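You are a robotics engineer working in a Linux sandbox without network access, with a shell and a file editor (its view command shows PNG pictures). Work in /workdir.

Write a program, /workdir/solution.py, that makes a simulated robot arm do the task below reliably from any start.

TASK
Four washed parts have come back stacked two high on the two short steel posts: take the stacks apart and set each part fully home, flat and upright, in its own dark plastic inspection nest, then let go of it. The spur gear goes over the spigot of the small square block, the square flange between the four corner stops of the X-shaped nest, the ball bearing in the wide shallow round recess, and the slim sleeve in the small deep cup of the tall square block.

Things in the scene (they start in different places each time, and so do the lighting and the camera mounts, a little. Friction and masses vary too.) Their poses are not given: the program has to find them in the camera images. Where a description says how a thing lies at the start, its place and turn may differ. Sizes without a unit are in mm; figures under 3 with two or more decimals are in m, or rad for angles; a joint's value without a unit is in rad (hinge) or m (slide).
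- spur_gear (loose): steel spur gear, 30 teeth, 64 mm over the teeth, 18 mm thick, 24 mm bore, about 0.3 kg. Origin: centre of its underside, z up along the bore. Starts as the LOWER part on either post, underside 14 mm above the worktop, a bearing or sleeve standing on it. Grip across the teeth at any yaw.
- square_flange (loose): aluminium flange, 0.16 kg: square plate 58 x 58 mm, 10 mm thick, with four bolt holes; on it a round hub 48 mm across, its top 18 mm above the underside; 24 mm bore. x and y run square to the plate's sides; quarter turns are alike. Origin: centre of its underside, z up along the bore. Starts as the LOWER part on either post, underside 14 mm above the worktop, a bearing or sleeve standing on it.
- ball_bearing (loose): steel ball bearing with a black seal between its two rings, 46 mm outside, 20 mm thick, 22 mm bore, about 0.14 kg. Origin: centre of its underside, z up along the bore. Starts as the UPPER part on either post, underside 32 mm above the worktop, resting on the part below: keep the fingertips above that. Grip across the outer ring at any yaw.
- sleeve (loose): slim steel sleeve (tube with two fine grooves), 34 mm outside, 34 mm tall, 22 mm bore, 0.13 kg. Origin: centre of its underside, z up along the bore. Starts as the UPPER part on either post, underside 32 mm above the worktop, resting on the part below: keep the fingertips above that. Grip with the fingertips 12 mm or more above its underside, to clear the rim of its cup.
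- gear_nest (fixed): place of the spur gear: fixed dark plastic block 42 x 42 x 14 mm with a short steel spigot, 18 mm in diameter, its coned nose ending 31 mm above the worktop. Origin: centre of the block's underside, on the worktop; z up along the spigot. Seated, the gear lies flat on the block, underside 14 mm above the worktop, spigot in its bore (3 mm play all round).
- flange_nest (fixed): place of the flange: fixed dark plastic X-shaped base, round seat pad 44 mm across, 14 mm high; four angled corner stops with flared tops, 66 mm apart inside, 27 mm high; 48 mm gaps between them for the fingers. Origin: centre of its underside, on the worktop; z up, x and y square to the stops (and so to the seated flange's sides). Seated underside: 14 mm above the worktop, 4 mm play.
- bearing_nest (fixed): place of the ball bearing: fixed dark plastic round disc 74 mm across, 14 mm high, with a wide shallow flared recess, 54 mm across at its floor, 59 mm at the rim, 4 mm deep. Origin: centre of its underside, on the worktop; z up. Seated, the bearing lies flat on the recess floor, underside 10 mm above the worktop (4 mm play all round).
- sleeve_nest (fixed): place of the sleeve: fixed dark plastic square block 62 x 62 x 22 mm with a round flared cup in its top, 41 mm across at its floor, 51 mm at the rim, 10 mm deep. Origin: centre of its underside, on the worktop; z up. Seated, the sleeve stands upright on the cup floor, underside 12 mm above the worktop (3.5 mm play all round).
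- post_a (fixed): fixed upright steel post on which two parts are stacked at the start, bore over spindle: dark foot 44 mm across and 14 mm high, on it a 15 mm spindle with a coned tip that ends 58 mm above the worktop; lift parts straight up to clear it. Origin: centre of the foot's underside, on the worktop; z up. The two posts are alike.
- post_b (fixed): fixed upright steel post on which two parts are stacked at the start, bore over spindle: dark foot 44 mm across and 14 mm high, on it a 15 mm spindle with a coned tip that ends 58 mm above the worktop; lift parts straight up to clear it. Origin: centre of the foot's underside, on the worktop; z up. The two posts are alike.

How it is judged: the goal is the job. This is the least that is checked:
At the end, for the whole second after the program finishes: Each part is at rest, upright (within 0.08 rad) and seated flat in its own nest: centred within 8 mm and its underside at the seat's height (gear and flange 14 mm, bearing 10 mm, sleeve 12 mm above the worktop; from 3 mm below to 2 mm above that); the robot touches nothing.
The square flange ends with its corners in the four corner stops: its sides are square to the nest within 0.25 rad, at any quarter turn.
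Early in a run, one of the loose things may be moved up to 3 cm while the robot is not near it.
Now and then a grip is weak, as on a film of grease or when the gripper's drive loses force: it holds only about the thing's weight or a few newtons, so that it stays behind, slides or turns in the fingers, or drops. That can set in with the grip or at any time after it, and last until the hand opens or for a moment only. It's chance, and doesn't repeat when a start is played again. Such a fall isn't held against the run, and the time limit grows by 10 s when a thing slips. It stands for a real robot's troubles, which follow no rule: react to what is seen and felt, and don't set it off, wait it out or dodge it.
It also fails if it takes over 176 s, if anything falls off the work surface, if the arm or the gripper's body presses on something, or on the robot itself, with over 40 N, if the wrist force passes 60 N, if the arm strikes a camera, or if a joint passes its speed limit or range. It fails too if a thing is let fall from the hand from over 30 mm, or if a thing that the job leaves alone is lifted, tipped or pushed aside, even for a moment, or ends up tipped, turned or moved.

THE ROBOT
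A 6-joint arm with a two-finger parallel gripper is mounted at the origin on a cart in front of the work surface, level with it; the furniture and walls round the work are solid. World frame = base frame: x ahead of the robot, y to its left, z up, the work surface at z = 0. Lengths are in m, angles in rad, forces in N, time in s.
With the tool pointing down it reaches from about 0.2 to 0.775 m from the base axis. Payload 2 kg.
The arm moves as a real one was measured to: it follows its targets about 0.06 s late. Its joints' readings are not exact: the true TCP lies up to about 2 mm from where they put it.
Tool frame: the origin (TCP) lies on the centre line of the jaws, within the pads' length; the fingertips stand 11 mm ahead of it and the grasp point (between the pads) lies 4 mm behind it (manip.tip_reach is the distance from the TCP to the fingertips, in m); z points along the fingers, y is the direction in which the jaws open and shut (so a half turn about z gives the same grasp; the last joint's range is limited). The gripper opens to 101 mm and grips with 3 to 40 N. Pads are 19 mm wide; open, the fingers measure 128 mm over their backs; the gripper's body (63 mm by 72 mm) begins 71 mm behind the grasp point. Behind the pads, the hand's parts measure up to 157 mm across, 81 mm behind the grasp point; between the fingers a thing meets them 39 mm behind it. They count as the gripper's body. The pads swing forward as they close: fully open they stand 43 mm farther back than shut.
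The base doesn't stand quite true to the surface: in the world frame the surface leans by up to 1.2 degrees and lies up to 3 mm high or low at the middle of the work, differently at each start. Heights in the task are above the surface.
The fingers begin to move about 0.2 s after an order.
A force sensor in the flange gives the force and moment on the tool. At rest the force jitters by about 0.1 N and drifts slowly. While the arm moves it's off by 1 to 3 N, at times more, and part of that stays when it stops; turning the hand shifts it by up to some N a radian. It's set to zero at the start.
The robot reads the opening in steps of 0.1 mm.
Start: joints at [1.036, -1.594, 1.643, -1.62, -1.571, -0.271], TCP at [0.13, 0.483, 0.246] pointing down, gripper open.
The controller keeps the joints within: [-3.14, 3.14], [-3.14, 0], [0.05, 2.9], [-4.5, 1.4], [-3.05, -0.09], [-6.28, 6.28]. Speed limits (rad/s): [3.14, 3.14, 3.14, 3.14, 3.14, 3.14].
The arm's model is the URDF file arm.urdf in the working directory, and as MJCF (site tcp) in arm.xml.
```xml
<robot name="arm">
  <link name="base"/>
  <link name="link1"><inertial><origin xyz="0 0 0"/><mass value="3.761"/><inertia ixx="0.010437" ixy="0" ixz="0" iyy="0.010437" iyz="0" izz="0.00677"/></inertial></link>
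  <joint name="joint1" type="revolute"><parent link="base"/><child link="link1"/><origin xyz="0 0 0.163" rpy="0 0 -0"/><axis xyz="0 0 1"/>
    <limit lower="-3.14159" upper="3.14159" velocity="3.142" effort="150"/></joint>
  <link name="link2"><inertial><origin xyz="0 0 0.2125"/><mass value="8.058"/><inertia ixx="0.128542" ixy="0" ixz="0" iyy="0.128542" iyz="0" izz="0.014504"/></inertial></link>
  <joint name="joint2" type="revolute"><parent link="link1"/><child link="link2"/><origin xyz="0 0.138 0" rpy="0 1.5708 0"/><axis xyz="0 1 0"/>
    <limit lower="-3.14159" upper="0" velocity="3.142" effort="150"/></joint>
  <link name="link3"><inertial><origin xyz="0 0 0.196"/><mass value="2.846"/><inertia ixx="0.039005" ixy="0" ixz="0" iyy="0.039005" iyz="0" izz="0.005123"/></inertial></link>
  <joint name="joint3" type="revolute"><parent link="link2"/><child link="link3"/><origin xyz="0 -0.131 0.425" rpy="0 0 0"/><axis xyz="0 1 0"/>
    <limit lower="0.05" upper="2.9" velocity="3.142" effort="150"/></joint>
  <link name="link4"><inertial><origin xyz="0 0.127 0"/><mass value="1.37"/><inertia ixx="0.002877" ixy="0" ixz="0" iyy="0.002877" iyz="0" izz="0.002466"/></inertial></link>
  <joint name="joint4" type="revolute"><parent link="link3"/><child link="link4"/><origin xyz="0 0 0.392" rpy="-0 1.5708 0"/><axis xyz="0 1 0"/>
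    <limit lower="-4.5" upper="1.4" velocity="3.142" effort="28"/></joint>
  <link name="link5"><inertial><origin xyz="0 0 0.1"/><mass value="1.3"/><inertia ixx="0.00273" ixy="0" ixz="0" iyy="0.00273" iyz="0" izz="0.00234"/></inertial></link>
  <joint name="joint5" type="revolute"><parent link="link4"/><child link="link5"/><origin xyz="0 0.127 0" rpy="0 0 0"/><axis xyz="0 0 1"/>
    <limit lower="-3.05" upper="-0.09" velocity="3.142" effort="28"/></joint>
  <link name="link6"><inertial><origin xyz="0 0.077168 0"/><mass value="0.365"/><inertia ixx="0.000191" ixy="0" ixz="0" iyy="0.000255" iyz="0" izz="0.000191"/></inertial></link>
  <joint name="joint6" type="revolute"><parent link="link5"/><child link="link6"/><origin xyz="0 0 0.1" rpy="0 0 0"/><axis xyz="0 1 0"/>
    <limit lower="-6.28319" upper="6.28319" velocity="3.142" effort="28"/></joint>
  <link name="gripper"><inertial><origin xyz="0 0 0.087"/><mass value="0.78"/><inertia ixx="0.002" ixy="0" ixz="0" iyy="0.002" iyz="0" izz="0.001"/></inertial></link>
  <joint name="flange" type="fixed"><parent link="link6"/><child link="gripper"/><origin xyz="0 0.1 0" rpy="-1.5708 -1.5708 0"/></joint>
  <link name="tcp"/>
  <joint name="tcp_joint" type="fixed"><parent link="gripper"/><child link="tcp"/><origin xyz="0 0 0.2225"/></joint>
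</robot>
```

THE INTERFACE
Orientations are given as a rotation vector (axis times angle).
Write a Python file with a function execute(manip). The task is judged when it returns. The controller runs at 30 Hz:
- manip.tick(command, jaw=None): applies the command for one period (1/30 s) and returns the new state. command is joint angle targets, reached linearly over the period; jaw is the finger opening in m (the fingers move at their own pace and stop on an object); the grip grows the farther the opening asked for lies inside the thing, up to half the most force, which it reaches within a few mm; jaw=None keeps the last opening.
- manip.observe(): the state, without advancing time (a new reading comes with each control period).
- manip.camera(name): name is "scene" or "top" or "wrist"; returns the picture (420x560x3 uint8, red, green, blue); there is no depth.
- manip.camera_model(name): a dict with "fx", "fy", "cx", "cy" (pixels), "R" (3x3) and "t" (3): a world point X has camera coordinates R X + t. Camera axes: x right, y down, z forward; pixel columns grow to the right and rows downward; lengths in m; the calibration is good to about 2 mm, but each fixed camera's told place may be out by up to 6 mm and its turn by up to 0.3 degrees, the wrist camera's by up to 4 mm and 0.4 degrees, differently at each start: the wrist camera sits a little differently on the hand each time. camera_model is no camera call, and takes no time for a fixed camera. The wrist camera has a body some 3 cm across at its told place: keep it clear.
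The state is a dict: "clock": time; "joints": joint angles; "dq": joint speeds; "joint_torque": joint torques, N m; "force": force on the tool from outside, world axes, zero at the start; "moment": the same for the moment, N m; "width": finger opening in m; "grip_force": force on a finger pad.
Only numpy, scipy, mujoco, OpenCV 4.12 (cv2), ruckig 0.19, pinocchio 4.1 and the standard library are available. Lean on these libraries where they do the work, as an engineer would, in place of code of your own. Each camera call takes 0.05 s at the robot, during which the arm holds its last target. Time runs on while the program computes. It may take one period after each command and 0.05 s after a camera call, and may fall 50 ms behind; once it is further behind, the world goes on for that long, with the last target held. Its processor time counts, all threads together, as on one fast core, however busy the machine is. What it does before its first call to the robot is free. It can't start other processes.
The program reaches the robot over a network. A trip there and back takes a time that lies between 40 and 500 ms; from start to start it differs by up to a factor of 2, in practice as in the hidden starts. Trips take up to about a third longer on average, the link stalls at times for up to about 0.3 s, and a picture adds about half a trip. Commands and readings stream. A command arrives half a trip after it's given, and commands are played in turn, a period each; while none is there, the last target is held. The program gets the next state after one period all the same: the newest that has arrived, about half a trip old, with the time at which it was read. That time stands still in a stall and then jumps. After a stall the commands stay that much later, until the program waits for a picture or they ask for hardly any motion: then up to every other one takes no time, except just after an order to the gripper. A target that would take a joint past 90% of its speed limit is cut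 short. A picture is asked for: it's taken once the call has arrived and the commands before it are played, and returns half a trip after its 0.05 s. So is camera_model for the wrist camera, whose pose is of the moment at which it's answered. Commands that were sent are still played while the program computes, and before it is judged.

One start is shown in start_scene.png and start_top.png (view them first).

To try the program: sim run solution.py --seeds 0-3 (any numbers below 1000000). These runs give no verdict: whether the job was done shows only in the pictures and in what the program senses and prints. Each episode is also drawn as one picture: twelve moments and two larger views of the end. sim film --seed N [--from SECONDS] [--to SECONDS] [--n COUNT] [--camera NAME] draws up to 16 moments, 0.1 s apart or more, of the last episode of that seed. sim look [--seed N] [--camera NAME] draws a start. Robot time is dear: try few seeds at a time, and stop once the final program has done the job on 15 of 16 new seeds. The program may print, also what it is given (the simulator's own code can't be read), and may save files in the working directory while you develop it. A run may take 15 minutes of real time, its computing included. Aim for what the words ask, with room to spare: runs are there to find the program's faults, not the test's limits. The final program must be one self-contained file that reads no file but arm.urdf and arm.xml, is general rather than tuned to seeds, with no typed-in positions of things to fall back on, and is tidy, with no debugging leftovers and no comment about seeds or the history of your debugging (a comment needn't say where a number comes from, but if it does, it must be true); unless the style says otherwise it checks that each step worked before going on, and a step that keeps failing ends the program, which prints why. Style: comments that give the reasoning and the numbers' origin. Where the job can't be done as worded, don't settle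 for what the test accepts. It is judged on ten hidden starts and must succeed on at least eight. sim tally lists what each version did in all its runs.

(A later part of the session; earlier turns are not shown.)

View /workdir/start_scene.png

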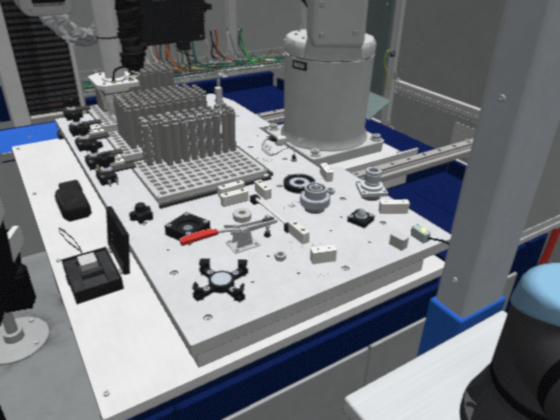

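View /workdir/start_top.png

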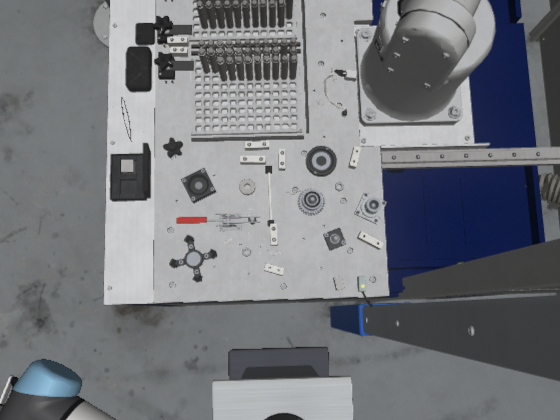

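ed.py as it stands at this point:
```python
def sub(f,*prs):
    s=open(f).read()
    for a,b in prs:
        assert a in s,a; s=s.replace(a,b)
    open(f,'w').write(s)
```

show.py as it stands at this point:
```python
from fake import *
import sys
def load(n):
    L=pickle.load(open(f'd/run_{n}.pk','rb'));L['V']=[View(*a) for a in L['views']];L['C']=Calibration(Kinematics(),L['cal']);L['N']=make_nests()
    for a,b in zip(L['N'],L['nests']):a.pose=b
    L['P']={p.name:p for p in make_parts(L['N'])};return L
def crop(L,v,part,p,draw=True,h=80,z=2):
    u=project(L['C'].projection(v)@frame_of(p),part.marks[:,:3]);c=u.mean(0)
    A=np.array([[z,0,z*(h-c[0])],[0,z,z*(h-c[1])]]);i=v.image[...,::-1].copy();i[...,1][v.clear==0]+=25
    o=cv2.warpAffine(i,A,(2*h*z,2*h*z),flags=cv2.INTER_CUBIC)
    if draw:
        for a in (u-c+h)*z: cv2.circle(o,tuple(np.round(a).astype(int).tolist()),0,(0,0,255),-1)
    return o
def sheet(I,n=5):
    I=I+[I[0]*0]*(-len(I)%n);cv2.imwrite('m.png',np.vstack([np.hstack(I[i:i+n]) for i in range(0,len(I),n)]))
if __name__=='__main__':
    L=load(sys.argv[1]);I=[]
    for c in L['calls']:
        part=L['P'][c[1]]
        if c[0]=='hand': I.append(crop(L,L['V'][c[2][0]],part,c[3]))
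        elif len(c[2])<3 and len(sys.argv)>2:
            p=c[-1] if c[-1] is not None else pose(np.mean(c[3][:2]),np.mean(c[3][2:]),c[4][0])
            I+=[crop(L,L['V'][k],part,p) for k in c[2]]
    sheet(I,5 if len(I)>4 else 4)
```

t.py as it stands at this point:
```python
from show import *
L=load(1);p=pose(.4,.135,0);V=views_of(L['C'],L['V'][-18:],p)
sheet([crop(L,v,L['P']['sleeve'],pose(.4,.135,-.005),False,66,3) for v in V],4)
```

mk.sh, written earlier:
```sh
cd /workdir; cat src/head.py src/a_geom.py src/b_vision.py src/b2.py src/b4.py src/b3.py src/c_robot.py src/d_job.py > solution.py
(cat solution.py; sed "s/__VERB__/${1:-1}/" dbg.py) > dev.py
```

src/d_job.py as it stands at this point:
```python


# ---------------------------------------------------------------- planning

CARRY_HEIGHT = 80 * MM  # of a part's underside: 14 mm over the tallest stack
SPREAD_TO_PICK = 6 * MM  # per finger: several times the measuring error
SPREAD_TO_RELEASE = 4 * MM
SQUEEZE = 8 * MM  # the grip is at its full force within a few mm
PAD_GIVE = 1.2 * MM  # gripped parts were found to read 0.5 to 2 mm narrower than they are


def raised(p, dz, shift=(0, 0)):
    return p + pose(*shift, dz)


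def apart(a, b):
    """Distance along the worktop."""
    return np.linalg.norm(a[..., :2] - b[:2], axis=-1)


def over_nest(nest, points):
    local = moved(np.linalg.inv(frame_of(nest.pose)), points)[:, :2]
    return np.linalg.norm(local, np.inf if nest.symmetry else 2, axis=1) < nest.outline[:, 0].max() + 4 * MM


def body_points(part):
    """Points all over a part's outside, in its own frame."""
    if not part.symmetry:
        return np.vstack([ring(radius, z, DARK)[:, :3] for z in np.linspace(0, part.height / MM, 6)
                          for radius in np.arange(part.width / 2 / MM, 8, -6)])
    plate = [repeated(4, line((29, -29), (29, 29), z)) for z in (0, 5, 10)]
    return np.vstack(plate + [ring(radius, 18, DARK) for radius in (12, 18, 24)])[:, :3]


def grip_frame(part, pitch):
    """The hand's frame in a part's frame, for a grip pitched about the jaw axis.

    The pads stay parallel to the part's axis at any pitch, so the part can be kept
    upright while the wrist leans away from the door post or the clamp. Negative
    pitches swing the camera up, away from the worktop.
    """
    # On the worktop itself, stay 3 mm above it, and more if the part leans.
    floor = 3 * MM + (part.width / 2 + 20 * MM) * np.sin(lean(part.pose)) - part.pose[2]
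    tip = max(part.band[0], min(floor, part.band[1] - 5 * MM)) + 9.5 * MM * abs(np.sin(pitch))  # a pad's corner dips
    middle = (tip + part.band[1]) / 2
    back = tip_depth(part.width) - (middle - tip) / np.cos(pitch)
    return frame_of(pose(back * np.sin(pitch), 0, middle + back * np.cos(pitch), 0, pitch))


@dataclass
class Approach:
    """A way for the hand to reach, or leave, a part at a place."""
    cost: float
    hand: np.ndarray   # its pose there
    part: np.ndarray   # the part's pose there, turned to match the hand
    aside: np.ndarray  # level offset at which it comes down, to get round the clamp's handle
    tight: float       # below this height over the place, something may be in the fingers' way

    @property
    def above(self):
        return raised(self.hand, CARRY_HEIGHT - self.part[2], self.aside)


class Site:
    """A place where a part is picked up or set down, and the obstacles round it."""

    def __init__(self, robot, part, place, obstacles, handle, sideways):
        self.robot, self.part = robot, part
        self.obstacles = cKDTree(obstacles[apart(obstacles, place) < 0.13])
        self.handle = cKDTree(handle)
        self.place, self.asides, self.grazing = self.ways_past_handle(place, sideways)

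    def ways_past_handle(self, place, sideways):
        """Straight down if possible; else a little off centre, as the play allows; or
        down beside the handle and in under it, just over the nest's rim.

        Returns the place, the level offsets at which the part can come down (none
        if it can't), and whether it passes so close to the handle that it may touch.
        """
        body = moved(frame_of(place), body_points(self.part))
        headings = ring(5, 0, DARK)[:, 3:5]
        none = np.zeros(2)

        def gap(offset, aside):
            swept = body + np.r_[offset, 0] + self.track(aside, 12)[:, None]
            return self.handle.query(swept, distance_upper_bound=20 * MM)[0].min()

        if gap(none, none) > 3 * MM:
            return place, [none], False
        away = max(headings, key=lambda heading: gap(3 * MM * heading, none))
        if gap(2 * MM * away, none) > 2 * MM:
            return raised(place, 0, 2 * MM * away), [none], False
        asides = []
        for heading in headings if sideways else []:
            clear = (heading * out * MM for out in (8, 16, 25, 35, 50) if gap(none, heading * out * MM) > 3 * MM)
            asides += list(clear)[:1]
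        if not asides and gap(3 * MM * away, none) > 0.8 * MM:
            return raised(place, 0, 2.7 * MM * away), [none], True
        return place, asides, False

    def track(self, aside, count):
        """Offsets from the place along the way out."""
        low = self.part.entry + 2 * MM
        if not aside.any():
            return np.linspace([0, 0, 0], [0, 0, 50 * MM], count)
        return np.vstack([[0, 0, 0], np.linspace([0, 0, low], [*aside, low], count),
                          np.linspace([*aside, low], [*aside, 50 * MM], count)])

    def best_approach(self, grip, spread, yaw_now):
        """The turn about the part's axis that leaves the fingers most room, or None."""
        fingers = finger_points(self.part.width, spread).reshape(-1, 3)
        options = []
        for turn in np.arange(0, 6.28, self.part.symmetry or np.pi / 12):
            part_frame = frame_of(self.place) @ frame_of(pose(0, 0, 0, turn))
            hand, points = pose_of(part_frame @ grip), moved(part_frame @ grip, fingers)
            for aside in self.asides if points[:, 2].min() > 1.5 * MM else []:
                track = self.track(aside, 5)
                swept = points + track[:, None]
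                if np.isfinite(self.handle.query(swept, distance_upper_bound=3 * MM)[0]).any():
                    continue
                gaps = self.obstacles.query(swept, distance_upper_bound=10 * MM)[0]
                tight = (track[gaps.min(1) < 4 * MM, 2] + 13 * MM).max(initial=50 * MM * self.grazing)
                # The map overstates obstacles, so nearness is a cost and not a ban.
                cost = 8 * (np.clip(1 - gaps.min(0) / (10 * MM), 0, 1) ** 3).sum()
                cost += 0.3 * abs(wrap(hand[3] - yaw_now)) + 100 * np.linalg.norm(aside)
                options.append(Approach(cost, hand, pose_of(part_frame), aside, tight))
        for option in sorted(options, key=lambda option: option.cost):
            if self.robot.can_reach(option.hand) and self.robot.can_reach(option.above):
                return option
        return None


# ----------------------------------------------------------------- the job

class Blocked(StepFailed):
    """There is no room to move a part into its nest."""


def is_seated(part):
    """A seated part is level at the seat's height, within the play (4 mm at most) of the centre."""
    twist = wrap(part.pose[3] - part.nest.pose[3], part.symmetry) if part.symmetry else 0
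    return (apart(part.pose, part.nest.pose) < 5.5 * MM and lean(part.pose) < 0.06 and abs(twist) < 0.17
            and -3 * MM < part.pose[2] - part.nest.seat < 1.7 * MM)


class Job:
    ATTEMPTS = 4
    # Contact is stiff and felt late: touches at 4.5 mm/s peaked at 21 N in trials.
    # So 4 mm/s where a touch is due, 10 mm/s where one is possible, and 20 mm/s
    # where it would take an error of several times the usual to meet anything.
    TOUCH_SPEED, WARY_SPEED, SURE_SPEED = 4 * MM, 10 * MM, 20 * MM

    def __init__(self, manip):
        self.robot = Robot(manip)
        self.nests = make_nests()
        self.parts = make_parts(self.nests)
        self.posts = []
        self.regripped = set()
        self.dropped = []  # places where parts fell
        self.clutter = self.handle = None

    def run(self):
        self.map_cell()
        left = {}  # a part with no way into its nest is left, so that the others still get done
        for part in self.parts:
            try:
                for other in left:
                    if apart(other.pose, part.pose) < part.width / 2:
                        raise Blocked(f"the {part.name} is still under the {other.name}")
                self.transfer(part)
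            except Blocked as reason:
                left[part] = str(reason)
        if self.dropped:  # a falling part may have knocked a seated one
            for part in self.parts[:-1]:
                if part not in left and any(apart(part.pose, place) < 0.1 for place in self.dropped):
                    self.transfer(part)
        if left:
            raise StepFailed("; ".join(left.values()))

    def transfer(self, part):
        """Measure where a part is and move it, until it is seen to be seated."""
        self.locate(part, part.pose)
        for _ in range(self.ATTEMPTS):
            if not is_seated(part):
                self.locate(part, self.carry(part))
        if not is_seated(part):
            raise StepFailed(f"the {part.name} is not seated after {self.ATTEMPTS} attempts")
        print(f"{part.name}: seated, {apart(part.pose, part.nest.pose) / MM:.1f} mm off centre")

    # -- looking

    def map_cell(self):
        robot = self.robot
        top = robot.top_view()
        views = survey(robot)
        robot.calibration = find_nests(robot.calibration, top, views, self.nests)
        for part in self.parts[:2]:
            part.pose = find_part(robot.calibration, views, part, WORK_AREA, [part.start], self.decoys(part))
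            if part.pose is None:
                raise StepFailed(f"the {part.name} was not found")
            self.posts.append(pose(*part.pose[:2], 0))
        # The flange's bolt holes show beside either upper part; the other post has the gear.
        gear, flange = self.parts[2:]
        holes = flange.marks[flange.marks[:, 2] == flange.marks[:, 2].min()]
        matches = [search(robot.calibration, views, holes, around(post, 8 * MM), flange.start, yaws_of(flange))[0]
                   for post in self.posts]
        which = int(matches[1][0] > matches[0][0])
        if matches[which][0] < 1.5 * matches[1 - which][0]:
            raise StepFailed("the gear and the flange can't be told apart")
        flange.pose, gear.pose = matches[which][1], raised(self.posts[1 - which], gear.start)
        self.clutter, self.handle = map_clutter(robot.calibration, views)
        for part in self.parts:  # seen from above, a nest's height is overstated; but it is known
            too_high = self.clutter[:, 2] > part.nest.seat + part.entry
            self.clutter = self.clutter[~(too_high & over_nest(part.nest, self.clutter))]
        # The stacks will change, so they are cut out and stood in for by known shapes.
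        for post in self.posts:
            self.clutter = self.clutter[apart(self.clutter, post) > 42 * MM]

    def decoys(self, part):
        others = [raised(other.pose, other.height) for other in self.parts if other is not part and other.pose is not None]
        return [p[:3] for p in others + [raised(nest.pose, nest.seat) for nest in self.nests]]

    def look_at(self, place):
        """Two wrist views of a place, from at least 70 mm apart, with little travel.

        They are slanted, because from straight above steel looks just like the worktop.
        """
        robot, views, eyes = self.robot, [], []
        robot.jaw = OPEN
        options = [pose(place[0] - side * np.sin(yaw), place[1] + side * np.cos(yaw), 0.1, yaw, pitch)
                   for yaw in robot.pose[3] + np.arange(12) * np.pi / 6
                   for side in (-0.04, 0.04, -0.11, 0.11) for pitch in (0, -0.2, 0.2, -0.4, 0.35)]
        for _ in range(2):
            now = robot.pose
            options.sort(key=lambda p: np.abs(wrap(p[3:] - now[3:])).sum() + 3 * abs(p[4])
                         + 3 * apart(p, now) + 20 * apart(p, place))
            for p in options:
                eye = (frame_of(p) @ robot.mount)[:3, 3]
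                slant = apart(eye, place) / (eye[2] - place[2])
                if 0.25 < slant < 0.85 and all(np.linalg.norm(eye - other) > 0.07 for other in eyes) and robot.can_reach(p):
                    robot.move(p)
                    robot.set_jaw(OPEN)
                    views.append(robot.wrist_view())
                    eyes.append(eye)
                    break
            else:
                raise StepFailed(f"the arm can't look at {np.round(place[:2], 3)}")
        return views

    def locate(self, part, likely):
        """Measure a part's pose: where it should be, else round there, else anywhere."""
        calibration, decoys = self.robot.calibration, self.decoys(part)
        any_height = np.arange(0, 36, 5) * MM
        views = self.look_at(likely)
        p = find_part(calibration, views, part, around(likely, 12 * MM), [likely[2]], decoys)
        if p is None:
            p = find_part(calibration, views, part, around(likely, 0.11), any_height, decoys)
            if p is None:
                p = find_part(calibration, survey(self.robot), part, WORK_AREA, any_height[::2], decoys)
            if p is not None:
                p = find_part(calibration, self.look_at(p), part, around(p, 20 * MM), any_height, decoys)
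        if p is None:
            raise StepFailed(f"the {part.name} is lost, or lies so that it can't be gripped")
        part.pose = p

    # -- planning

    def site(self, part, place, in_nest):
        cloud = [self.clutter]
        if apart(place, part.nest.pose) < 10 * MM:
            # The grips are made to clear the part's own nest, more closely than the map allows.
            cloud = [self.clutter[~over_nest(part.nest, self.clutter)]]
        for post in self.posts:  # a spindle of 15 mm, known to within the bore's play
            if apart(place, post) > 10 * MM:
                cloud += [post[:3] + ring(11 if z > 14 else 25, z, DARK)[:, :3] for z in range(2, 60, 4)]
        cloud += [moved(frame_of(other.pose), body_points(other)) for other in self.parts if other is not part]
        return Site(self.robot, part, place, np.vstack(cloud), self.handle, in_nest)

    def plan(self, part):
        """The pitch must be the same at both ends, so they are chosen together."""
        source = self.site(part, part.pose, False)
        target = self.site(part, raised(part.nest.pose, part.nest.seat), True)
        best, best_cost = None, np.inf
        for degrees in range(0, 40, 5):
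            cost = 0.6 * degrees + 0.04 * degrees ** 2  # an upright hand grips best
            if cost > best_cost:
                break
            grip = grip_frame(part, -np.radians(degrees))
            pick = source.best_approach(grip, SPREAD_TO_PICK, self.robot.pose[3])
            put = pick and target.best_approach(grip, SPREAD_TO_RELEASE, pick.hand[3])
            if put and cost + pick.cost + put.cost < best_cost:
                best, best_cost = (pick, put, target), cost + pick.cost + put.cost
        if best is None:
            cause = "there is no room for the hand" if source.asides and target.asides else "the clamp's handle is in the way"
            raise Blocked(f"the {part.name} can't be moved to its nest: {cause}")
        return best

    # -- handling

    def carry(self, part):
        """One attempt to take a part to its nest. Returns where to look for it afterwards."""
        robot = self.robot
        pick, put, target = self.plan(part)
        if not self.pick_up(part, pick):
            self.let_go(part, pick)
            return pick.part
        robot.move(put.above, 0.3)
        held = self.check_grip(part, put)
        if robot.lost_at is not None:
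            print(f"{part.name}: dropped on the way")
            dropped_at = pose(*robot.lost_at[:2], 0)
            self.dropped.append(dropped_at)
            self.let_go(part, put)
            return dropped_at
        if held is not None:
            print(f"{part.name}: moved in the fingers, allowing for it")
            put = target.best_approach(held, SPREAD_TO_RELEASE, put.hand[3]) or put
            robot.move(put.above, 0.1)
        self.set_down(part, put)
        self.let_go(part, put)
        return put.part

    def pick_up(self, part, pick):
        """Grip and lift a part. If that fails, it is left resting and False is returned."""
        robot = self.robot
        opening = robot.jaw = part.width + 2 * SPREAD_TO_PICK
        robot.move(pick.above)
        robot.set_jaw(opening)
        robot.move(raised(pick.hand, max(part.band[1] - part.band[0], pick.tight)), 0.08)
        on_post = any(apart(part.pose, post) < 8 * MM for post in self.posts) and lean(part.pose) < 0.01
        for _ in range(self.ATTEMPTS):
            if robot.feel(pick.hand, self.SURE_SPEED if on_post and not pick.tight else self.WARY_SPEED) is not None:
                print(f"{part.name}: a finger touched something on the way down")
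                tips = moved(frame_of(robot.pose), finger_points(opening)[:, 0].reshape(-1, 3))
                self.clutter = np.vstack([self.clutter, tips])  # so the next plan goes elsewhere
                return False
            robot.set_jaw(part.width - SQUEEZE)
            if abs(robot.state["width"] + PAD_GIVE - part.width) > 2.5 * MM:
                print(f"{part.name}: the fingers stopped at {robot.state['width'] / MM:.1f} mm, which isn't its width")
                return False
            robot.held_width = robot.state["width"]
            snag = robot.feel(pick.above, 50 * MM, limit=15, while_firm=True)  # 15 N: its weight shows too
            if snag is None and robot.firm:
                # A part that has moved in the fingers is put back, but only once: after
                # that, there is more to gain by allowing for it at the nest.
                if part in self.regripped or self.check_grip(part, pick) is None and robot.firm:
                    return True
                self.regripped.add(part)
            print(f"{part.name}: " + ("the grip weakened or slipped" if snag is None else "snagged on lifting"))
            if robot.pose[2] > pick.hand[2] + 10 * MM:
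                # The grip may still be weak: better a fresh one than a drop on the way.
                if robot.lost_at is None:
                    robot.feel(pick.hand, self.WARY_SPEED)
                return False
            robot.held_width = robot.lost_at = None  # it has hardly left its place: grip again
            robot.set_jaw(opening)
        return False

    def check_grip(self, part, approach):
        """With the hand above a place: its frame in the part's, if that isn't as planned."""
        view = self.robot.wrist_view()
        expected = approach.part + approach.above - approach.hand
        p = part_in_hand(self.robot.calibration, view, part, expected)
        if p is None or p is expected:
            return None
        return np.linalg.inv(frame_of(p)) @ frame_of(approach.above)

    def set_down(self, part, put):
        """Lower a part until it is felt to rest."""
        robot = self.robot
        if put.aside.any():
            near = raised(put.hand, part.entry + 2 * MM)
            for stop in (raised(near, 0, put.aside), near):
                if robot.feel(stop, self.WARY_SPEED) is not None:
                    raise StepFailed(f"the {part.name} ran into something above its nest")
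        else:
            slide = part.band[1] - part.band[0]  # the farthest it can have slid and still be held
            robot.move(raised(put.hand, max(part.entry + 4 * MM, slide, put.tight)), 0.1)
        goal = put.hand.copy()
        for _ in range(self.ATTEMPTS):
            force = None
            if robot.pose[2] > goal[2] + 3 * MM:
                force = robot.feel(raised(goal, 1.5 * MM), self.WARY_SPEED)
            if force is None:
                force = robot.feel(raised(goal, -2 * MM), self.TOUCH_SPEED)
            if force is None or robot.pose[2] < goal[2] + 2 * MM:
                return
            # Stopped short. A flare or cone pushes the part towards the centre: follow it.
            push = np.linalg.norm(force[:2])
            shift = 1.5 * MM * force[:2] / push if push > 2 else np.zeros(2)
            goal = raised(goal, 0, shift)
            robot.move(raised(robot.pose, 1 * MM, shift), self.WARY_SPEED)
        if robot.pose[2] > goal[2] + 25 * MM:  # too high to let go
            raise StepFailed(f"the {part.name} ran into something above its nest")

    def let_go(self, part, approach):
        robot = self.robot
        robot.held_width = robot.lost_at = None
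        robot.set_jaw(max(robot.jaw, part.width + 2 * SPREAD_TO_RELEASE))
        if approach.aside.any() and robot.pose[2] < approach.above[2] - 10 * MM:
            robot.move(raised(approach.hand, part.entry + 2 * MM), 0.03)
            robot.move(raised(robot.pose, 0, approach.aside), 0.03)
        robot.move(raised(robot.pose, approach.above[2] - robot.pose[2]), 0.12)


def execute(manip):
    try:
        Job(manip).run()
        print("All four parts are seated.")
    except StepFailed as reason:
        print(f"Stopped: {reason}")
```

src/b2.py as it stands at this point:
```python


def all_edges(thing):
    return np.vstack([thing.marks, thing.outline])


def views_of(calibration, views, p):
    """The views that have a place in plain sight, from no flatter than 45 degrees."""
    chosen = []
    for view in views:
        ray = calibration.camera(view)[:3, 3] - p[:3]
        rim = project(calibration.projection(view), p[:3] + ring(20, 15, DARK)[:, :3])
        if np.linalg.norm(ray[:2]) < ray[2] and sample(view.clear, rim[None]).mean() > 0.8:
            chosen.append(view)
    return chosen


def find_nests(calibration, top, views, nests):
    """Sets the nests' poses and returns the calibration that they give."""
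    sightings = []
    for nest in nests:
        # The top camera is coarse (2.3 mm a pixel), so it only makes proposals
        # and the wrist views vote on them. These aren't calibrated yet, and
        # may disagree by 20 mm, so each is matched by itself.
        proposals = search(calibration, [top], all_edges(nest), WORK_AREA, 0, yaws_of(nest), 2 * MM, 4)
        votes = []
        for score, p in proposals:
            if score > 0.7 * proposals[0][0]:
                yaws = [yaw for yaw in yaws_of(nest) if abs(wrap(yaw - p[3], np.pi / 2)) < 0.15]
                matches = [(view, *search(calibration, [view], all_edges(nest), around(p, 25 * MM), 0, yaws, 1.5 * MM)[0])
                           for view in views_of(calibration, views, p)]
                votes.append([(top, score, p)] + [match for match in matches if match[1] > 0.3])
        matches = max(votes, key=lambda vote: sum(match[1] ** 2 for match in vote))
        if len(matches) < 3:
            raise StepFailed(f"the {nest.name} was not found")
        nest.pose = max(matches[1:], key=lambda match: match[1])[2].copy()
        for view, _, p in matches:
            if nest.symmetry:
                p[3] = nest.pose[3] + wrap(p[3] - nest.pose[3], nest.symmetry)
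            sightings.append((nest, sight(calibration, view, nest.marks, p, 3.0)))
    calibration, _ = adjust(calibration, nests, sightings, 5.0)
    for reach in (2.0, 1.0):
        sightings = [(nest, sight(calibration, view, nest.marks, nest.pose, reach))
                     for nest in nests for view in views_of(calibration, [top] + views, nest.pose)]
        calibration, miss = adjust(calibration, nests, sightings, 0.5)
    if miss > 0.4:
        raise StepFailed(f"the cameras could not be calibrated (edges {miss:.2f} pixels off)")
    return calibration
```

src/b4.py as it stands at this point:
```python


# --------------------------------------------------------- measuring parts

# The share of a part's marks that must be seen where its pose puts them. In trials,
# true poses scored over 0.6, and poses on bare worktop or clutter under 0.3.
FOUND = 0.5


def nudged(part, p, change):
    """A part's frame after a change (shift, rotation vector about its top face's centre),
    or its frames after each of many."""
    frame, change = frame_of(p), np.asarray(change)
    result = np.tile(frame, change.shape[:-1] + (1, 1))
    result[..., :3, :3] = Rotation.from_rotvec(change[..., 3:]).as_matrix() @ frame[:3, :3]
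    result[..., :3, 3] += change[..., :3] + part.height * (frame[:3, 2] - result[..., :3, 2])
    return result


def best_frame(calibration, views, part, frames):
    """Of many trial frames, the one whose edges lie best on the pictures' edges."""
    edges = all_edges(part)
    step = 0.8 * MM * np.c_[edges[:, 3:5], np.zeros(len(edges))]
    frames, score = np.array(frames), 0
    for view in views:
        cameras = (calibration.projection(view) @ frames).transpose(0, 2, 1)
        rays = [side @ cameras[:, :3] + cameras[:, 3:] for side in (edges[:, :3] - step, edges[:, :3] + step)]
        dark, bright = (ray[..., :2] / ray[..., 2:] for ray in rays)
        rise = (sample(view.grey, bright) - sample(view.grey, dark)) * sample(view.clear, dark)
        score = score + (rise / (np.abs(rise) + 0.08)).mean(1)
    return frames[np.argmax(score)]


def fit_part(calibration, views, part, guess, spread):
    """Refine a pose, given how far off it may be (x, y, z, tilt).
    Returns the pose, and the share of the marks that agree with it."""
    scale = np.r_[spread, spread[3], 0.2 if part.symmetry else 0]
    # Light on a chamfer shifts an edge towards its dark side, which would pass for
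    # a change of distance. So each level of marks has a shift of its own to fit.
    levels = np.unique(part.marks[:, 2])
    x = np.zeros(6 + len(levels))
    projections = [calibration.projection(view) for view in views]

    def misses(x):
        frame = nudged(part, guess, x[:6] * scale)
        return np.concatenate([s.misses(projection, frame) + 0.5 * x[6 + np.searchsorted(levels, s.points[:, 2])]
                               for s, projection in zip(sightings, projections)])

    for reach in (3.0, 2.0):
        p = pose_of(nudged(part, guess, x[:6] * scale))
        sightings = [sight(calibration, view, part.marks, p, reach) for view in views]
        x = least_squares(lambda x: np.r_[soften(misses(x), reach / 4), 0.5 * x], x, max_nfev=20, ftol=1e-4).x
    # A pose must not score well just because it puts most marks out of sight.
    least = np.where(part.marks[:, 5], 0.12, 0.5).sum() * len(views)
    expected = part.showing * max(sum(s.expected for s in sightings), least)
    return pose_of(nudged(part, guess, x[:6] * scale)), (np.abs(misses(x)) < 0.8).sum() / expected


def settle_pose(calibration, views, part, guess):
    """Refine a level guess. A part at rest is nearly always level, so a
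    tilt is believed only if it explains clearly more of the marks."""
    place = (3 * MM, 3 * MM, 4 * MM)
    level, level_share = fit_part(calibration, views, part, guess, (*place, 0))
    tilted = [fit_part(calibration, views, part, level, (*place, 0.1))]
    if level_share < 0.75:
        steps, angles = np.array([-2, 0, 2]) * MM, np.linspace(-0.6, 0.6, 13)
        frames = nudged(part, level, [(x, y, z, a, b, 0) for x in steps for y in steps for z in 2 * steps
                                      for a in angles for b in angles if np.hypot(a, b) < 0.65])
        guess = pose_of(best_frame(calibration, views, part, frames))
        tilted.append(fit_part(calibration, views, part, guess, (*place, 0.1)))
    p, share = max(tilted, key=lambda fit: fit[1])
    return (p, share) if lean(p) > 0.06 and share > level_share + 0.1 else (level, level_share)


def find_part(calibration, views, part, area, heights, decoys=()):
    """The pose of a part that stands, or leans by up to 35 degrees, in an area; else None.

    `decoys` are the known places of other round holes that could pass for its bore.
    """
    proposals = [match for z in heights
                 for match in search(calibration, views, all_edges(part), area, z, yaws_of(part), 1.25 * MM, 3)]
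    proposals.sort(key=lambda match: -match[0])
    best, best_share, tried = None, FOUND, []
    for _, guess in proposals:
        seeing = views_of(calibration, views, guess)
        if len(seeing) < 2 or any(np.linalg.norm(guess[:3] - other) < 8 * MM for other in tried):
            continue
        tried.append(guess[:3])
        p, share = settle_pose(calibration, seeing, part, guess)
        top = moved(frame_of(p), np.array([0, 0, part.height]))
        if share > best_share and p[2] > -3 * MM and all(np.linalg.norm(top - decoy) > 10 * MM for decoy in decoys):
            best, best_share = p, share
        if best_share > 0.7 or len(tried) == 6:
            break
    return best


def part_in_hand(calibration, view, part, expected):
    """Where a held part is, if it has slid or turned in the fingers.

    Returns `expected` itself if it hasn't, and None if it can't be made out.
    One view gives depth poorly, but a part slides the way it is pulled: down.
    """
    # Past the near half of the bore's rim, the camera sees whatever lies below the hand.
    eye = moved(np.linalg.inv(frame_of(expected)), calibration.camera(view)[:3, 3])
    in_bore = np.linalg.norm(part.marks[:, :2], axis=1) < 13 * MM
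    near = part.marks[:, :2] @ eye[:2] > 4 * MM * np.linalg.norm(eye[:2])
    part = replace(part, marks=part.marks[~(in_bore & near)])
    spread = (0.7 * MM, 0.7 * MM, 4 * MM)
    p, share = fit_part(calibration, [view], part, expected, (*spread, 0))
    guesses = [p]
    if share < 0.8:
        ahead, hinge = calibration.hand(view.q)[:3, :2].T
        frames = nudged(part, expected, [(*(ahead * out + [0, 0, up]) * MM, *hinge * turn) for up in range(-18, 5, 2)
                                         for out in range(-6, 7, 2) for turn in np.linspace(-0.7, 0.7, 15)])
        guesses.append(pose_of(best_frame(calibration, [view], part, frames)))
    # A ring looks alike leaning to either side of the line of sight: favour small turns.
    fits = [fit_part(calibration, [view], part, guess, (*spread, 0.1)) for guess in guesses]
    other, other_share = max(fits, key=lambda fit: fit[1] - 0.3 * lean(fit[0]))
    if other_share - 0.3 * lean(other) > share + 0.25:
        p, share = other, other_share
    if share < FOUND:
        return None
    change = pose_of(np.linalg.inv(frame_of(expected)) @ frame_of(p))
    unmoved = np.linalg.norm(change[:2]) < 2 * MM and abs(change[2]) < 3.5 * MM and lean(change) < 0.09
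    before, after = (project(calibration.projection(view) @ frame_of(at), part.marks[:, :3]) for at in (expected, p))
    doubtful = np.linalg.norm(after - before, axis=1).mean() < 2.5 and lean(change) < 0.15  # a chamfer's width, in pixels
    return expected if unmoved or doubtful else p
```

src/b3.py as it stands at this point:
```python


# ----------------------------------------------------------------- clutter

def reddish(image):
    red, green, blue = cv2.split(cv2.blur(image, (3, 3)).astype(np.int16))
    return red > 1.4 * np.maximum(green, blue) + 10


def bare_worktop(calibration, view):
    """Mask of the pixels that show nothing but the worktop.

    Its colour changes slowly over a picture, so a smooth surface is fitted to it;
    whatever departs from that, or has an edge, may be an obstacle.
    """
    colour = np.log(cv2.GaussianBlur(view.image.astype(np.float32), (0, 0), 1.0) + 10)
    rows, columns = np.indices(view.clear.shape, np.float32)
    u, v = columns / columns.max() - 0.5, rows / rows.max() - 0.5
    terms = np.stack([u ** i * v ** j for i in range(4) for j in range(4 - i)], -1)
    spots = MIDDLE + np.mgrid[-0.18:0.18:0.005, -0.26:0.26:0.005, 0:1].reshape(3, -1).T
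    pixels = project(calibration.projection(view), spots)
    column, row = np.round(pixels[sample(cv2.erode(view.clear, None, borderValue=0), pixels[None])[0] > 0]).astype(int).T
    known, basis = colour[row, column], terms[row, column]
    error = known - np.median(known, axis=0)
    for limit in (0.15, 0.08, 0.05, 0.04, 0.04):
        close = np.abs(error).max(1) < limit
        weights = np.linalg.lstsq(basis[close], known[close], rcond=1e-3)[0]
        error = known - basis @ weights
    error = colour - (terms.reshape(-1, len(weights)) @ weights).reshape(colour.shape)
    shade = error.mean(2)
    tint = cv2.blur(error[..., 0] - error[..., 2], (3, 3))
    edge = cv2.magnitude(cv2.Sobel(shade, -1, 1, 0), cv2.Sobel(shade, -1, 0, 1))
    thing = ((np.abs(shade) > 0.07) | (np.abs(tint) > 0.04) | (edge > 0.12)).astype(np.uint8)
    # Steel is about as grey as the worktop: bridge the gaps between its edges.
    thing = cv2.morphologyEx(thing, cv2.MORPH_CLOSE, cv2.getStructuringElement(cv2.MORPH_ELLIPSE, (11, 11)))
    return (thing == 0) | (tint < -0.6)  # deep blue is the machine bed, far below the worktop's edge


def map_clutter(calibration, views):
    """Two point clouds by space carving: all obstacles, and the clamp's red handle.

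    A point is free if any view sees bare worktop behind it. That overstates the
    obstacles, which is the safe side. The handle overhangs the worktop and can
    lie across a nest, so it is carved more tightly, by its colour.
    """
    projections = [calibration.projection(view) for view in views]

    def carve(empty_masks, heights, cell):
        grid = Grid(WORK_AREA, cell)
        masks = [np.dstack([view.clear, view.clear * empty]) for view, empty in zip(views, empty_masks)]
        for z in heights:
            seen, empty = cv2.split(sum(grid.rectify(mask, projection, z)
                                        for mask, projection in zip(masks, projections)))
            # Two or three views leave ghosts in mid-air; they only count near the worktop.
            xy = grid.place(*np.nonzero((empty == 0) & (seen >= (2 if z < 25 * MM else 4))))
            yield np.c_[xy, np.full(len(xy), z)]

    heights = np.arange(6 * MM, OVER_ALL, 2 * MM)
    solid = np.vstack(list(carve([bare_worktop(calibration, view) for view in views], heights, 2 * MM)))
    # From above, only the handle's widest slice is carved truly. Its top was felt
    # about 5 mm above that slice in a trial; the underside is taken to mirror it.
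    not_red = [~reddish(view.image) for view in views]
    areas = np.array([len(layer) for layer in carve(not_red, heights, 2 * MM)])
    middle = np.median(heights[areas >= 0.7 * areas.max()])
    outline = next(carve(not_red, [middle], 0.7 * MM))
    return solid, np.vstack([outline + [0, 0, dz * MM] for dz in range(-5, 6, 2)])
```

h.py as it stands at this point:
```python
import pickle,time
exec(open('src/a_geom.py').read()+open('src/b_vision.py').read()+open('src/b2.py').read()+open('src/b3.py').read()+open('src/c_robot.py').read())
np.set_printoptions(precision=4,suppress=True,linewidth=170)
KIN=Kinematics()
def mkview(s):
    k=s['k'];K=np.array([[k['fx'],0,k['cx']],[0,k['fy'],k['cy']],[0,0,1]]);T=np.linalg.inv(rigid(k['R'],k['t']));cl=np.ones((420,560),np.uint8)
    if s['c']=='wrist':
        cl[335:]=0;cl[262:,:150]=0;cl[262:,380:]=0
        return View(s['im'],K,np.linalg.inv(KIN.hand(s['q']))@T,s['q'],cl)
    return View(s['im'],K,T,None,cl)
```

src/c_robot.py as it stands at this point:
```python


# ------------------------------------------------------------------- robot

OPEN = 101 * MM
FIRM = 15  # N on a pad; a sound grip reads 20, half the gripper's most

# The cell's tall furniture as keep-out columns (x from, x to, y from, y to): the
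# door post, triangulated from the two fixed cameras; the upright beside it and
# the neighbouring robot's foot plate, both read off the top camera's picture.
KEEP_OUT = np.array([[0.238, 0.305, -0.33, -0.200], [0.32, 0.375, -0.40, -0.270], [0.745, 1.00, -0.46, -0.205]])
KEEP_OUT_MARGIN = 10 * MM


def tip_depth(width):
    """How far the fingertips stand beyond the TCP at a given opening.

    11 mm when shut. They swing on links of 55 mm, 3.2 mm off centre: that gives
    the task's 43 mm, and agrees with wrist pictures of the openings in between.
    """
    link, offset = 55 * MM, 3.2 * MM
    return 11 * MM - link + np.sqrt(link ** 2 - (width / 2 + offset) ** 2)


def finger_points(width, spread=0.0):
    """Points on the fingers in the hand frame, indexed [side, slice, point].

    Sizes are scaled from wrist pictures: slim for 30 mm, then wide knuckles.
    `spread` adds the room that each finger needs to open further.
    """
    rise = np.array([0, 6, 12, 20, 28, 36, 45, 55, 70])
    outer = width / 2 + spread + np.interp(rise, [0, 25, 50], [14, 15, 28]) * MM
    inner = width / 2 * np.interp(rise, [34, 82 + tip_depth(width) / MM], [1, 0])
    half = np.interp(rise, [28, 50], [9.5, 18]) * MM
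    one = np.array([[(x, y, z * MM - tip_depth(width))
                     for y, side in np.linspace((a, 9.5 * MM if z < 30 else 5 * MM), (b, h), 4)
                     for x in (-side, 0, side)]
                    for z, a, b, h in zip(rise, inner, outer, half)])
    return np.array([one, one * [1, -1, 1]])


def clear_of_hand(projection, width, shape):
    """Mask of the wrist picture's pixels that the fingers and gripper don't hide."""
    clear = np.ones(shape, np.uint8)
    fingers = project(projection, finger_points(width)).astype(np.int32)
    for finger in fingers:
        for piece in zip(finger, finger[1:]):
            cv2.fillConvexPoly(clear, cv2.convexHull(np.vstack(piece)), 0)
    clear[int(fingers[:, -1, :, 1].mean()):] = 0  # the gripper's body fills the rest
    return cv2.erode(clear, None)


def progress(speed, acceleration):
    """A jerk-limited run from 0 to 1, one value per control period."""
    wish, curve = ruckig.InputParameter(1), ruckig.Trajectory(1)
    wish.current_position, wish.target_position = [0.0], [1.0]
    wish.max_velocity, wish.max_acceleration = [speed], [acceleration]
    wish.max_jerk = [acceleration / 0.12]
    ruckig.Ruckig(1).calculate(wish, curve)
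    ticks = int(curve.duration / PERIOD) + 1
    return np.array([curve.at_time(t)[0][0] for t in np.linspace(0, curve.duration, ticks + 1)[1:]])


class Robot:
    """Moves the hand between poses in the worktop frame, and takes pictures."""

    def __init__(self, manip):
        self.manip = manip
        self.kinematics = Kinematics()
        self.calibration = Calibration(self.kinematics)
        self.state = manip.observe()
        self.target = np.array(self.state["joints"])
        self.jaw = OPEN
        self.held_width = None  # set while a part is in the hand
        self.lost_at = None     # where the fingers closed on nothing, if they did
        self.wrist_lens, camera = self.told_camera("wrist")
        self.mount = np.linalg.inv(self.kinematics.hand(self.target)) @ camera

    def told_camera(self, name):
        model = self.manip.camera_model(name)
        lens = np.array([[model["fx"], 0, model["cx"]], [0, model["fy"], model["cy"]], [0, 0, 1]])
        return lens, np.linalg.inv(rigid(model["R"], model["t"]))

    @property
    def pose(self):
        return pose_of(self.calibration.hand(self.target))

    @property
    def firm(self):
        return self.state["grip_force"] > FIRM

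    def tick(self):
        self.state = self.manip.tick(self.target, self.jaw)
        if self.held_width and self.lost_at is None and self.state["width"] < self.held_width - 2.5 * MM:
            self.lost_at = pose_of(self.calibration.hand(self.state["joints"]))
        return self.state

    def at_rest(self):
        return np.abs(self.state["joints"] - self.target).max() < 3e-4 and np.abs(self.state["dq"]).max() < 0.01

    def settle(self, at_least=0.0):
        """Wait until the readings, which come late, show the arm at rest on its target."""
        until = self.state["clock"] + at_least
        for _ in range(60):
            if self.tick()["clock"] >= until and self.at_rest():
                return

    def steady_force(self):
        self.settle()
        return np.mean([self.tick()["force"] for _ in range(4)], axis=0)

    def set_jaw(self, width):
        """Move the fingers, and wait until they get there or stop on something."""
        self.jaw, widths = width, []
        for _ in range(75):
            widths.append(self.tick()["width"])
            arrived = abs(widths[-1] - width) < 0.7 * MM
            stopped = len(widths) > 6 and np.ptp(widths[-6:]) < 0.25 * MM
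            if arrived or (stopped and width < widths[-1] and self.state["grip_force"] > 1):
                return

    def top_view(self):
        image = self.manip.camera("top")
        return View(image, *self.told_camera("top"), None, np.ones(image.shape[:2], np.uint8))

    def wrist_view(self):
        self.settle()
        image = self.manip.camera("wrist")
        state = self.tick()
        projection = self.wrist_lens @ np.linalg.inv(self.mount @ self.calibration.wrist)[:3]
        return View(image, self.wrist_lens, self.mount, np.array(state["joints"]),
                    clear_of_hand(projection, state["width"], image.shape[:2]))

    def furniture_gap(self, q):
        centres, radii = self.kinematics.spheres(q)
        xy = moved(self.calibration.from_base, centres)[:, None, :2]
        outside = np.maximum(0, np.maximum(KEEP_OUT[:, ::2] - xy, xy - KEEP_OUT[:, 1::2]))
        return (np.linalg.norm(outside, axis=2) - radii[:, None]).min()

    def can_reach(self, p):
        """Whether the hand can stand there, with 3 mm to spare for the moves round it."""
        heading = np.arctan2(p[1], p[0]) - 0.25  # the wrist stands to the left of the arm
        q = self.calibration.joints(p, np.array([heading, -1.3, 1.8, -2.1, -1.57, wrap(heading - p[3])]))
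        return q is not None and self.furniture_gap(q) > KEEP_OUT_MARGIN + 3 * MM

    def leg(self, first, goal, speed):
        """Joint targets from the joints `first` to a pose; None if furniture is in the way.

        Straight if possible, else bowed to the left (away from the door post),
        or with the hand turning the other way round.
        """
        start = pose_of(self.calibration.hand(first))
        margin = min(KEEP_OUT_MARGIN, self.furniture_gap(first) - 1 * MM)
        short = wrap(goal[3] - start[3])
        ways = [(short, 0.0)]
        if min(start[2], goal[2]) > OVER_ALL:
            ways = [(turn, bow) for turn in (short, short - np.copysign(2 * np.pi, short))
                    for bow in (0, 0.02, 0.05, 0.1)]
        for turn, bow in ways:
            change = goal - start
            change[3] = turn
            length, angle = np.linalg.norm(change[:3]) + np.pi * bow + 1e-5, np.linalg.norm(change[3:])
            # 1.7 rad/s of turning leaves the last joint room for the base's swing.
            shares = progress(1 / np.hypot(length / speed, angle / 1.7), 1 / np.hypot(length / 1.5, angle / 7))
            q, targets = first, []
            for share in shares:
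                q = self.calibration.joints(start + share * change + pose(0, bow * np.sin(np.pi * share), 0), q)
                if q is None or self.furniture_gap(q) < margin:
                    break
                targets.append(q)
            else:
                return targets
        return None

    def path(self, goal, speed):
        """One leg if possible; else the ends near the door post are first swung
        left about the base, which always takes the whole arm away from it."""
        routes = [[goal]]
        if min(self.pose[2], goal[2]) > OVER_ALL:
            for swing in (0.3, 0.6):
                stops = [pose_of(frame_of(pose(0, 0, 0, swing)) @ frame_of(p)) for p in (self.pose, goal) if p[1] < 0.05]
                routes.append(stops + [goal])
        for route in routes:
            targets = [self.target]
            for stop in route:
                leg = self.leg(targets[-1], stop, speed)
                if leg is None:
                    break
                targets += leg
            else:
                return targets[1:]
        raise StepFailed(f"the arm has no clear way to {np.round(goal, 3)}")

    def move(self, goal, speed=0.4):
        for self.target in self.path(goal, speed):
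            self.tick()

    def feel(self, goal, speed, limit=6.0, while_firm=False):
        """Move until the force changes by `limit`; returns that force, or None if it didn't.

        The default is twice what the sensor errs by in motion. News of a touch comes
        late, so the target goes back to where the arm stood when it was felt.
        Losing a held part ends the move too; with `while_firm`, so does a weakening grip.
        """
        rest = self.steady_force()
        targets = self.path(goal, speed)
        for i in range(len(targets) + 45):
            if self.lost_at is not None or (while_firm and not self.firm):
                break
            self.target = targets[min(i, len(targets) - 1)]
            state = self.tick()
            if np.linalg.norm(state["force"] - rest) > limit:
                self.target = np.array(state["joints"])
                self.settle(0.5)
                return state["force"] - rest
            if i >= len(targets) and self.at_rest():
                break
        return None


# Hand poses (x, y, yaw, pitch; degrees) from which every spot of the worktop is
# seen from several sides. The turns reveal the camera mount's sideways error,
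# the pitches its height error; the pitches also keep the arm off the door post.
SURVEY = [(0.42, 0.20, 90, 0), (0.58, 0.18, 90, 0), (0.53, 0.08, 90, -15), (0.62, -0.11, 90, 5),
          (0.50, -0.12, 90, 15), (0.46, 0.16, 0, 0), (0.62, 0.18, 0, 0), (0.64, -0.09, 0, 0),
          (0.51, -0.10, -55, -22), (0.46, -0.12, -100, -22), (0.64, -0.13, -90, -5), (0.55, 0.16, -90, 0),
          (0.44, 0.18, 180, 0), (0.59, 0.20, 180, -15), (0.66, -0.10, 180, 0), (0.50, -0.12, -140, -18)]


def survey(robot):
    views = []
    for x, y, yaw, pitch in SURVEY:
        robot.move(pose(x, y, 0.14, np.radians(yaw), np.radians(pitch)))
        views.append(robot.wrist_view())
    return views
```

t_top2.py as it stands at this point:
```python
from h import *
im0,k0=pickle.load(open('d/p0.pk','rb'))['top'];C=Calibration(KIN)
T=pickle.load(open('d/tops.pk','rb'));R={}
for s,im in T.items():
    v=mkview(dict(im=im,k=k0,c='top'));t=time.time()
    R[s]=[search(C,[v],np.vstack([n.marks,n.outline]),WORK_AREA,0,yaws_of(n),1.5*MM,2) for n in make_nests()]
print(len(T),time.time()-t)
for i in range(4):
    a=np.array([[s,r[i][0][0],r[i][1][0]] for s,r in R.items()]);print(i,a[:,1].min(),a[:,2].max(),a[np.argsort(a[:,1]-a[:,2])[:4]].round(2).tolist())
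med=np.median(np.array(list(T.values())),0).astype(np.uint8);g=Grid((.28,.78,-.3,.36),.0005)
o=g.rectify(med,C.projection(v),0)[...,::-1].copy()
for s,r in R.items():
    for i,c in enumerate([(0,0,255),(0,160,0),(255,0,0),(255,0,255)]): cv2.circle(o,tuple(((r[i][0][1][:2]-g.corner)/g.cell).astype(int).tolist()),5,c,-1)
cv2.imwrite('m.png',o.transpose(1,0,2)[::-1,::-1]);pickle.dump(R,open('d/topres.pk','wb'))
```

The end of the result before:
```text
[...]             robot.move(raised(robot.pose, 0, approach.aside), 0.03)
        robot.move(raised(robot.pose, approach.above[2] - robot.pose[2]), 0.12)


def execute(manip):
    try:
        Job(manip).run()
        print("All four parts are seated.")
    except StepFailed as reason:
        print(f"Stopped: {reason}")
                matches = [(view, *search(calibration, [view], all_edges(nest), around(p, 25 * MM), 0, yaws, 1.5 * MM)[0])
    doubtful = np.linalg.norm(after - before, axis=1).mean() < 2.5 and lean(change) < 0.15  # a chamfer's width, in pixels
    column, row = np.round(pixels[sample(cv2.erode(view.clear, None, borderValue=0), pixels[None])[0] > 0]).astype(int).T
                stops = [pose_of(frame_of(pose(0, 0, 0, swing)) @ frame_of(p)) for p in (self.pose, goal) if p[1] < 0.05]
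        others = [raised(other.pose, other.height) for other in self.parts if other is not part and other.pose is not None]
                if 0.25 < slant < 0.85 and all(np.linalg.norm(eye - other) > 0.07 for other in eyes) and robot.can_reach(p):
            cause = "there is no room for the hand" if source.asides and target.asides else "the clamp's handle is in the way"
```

```bash
cd /workdir; python3 - <<'E'
from ed import sub
sub('src/d_job.py',('''            robot.move(raised(approach.hand, part.entry + 2 * MM), 0.03)
            robot.move(raised(robot.pose, 0, approach.aside), 0.03)
''','''            robot.move(raised(robot.pose, max(0, approach.hand[2] + part.entry + 2 * MM - robot.pose[2])), 0.03)
            robot.move(raised(robot.pose, 0, approach.above[:2] - robot.pose[:2]), 0.03)
'''),("    def let_go(self, part, approach):\n",'    def let_go(self, part, approach):\n        """Open just enough, and leave by the way that the hand came."""\n'),
("robot.feel(pick.above, 50 * MM, limit","robot.feel(pick.above, lift_speed, limit"),
('''        for _ in range(self.ATTEMPTS):
            if robot.feel(pick.hand, self.SURE_SPEED if on_post and not pick.tight else self.WARY_SPEED) is not None:''','''        down_speed = self.SURE_SPEED if on_post and not pick.tight else self.WARY_SPEED
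        lift_speed = 50 * MM if pick.tight < 50 * MM else self.WARY_SPEED
        for _ in range(self.ATTEMPTS):
            if robot.feel(pick.hand, down_speed) is not None:'''),
("np.arange(0, 36, 5) * MM","np.arange(0, 46, 5) * MM"),
("or self.check_grip(part, pick) is None and robot.firm:","or (self.check_grip(part, pick) is None and robot.firm):"),
("other.height) for other in self.parts if other is not part and","other.height) for other in self.parts\n                  if other is not part and"),
("    def decoys(self, part):\n",'    def decoys(self, part):\n        """The other parts\' bores and the nests\' round inserts."""\n'),
("                if 0.25 < slant < 0.85 and all(np.linalg.norm(eye - other) > 0.07 for other in eyes) and","                new = all(np.linalg.norm(eye - other) > 0.07 for other in eyes)\n                if 0.25 < slant < 0.85 and new and"),
('''            cause = "there is no room for the hand" if source.asides and target.asides else''','''            passable = source.asides and target.asides
            cause = "there is no room for the hand" if passable else'''),
("    def site(self, part, place, in_nest):\n",'    def site(self, part, place, in_nest):\n        """A place with all that is in the way there: clutter, other posts, other parts."""\n'),
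("    def map_cell(self):\n",'    def map_cell(self):\n        """Calibrate, and find the nests, the stacks and the clutter."""\n'),
("                tight = (track[","                # 13 mm is the step between the heights that are checked.\n                tight = (track["))
sub('src/b2.py',('''                matches = [(view, *search(calibration, [view], all_edges(nest), around(p, 25 * MM), 0''','''                area = around(p, 25 * MM)
                matches = [(view, *search(calibration, [view], all_edges(nest), area, 0'''))
sub('src/b4.py',("    doubtful = np","    # A chamfer is 2.5 pixels wide here, and the light decides which of its edges shows.\n    doubtful = np"),("  # a chamfer's width, in pixels",""))
sub('src/b3.py',("    column, row = np.round(pixels[sample(cv2.erode(view.clear, None, borderValue=0), pixels[None])[0] > 0])","    in_sight = sample(cv2.erode(view.clear, None, borderValue=0), pixels[None])[0] > 0\n    column, row = np.round(pixels[in_sight])"))
sub('src/c_robot.py',("@ frame_of(p)) for p in (self.pose","@ frame_of(p))\n                         for p in (self.pose"))
E
sh mk.sh 0; cat > t.py <<'E'
from show import *
import glob
for n in (29358,27771,28250,28965,34344):
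    L=load(n);C=L['C'];V=L['V'][1:17];S,H=map_clutter(C,V);print(H.min(0),H.max(0));fl=L['P']['square flange'];holes=fl.marks[fl.marks[:,2]<.011]
    print([round(search(C,V,holes,around(c[-1],.008),.014,yaws_of(fl))[0][0],2) for c in L['calls'][:2]])
T=pickle.load(open('d/tops.pk','rb'));R=pickle.load(open('d/topres.pk','rb'));t=L['V'][0];r=Robot(M())
for s in R:
    for part in L['P'].values():
        p=R[s][L['N'].index(part.nest)][0][1]
        if abs(p[0]-.515)<.07 and p[1]>.1:
            v=View(T[s],t.lens,t.told,None,t.clear);p=search(C,[v],all_edges(part.nest),around(p,.02),0,yaws_of(part.nest))[0][1]
            si=Site(r,part,raised(p,part.nest.seat),H,H,True)
            if len(si.asides)!=1 or si.asides[0].any() or si.grazing:
                ok=[d for d in range(0,40,5) if si.best_approach(grip_frame(replace(part,pose=pose(0,0,.03)),-np.radians(d)),.004,0)]
                print(s,part.name,p[:2],len(si.asides),si.grazing,ok)
E
python3 t.py
```

```text
[0.5072 0.1631 0.042 ] [0.5226 0.2324 0.052 ]
[0.68, 0.18]
[0.5079 0.1631 0.042 ] [0.5226 0.2324 0.052 ]
[0.21, 0.74]
[0.5072 0.1631 0.042 ] [0.5233 0.2324 0.052 ]
[0.59, 0.18]
[0.5072 0.1631 0.042 ] [0.5233 0.2317 0.052 ]
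[0.49, 0.16]
[0.5079 0.1638 0.042 ] [0.5226 0.2317 0.052 ]
[0.71, 0.17]
19 sleeve [0.5305 0.204 ] 0 False []
22 square flange [0.4735 0.216 ] 7 False [0, 5, 10, 15, 20, 25, 30, 35]
26 sleeve [0.5155 0.237 ] 0 False []
27 sleeve [0.531  0.2115] 0 False []
58 ball bearing [0.5335 0.223 ] 7 False [0, 5, 10, 15, 20, 25, 30, 35]
60 ball bearing [0.5245 0.2305] 10 False [0, 5, 10, 15, 20, 25, 30, 35]
61 ball bearing [0.5425 0.214 ] 6 False [0, 5, 10, 15, 20, 25, 30, 35]
73 spur gear [0.4795 0.237 ] 1 True [0, 5, 10, 15, 20, 25, 30, 35]
94 sleeve [0.5005 0.2025] 0 False []
99 square flange [0.55   0.2325] 6 False [0, 5, 10, 15, 20, 25, 30, 35]
106 spur gear [0.4955 0.249 ] 0 False []
```

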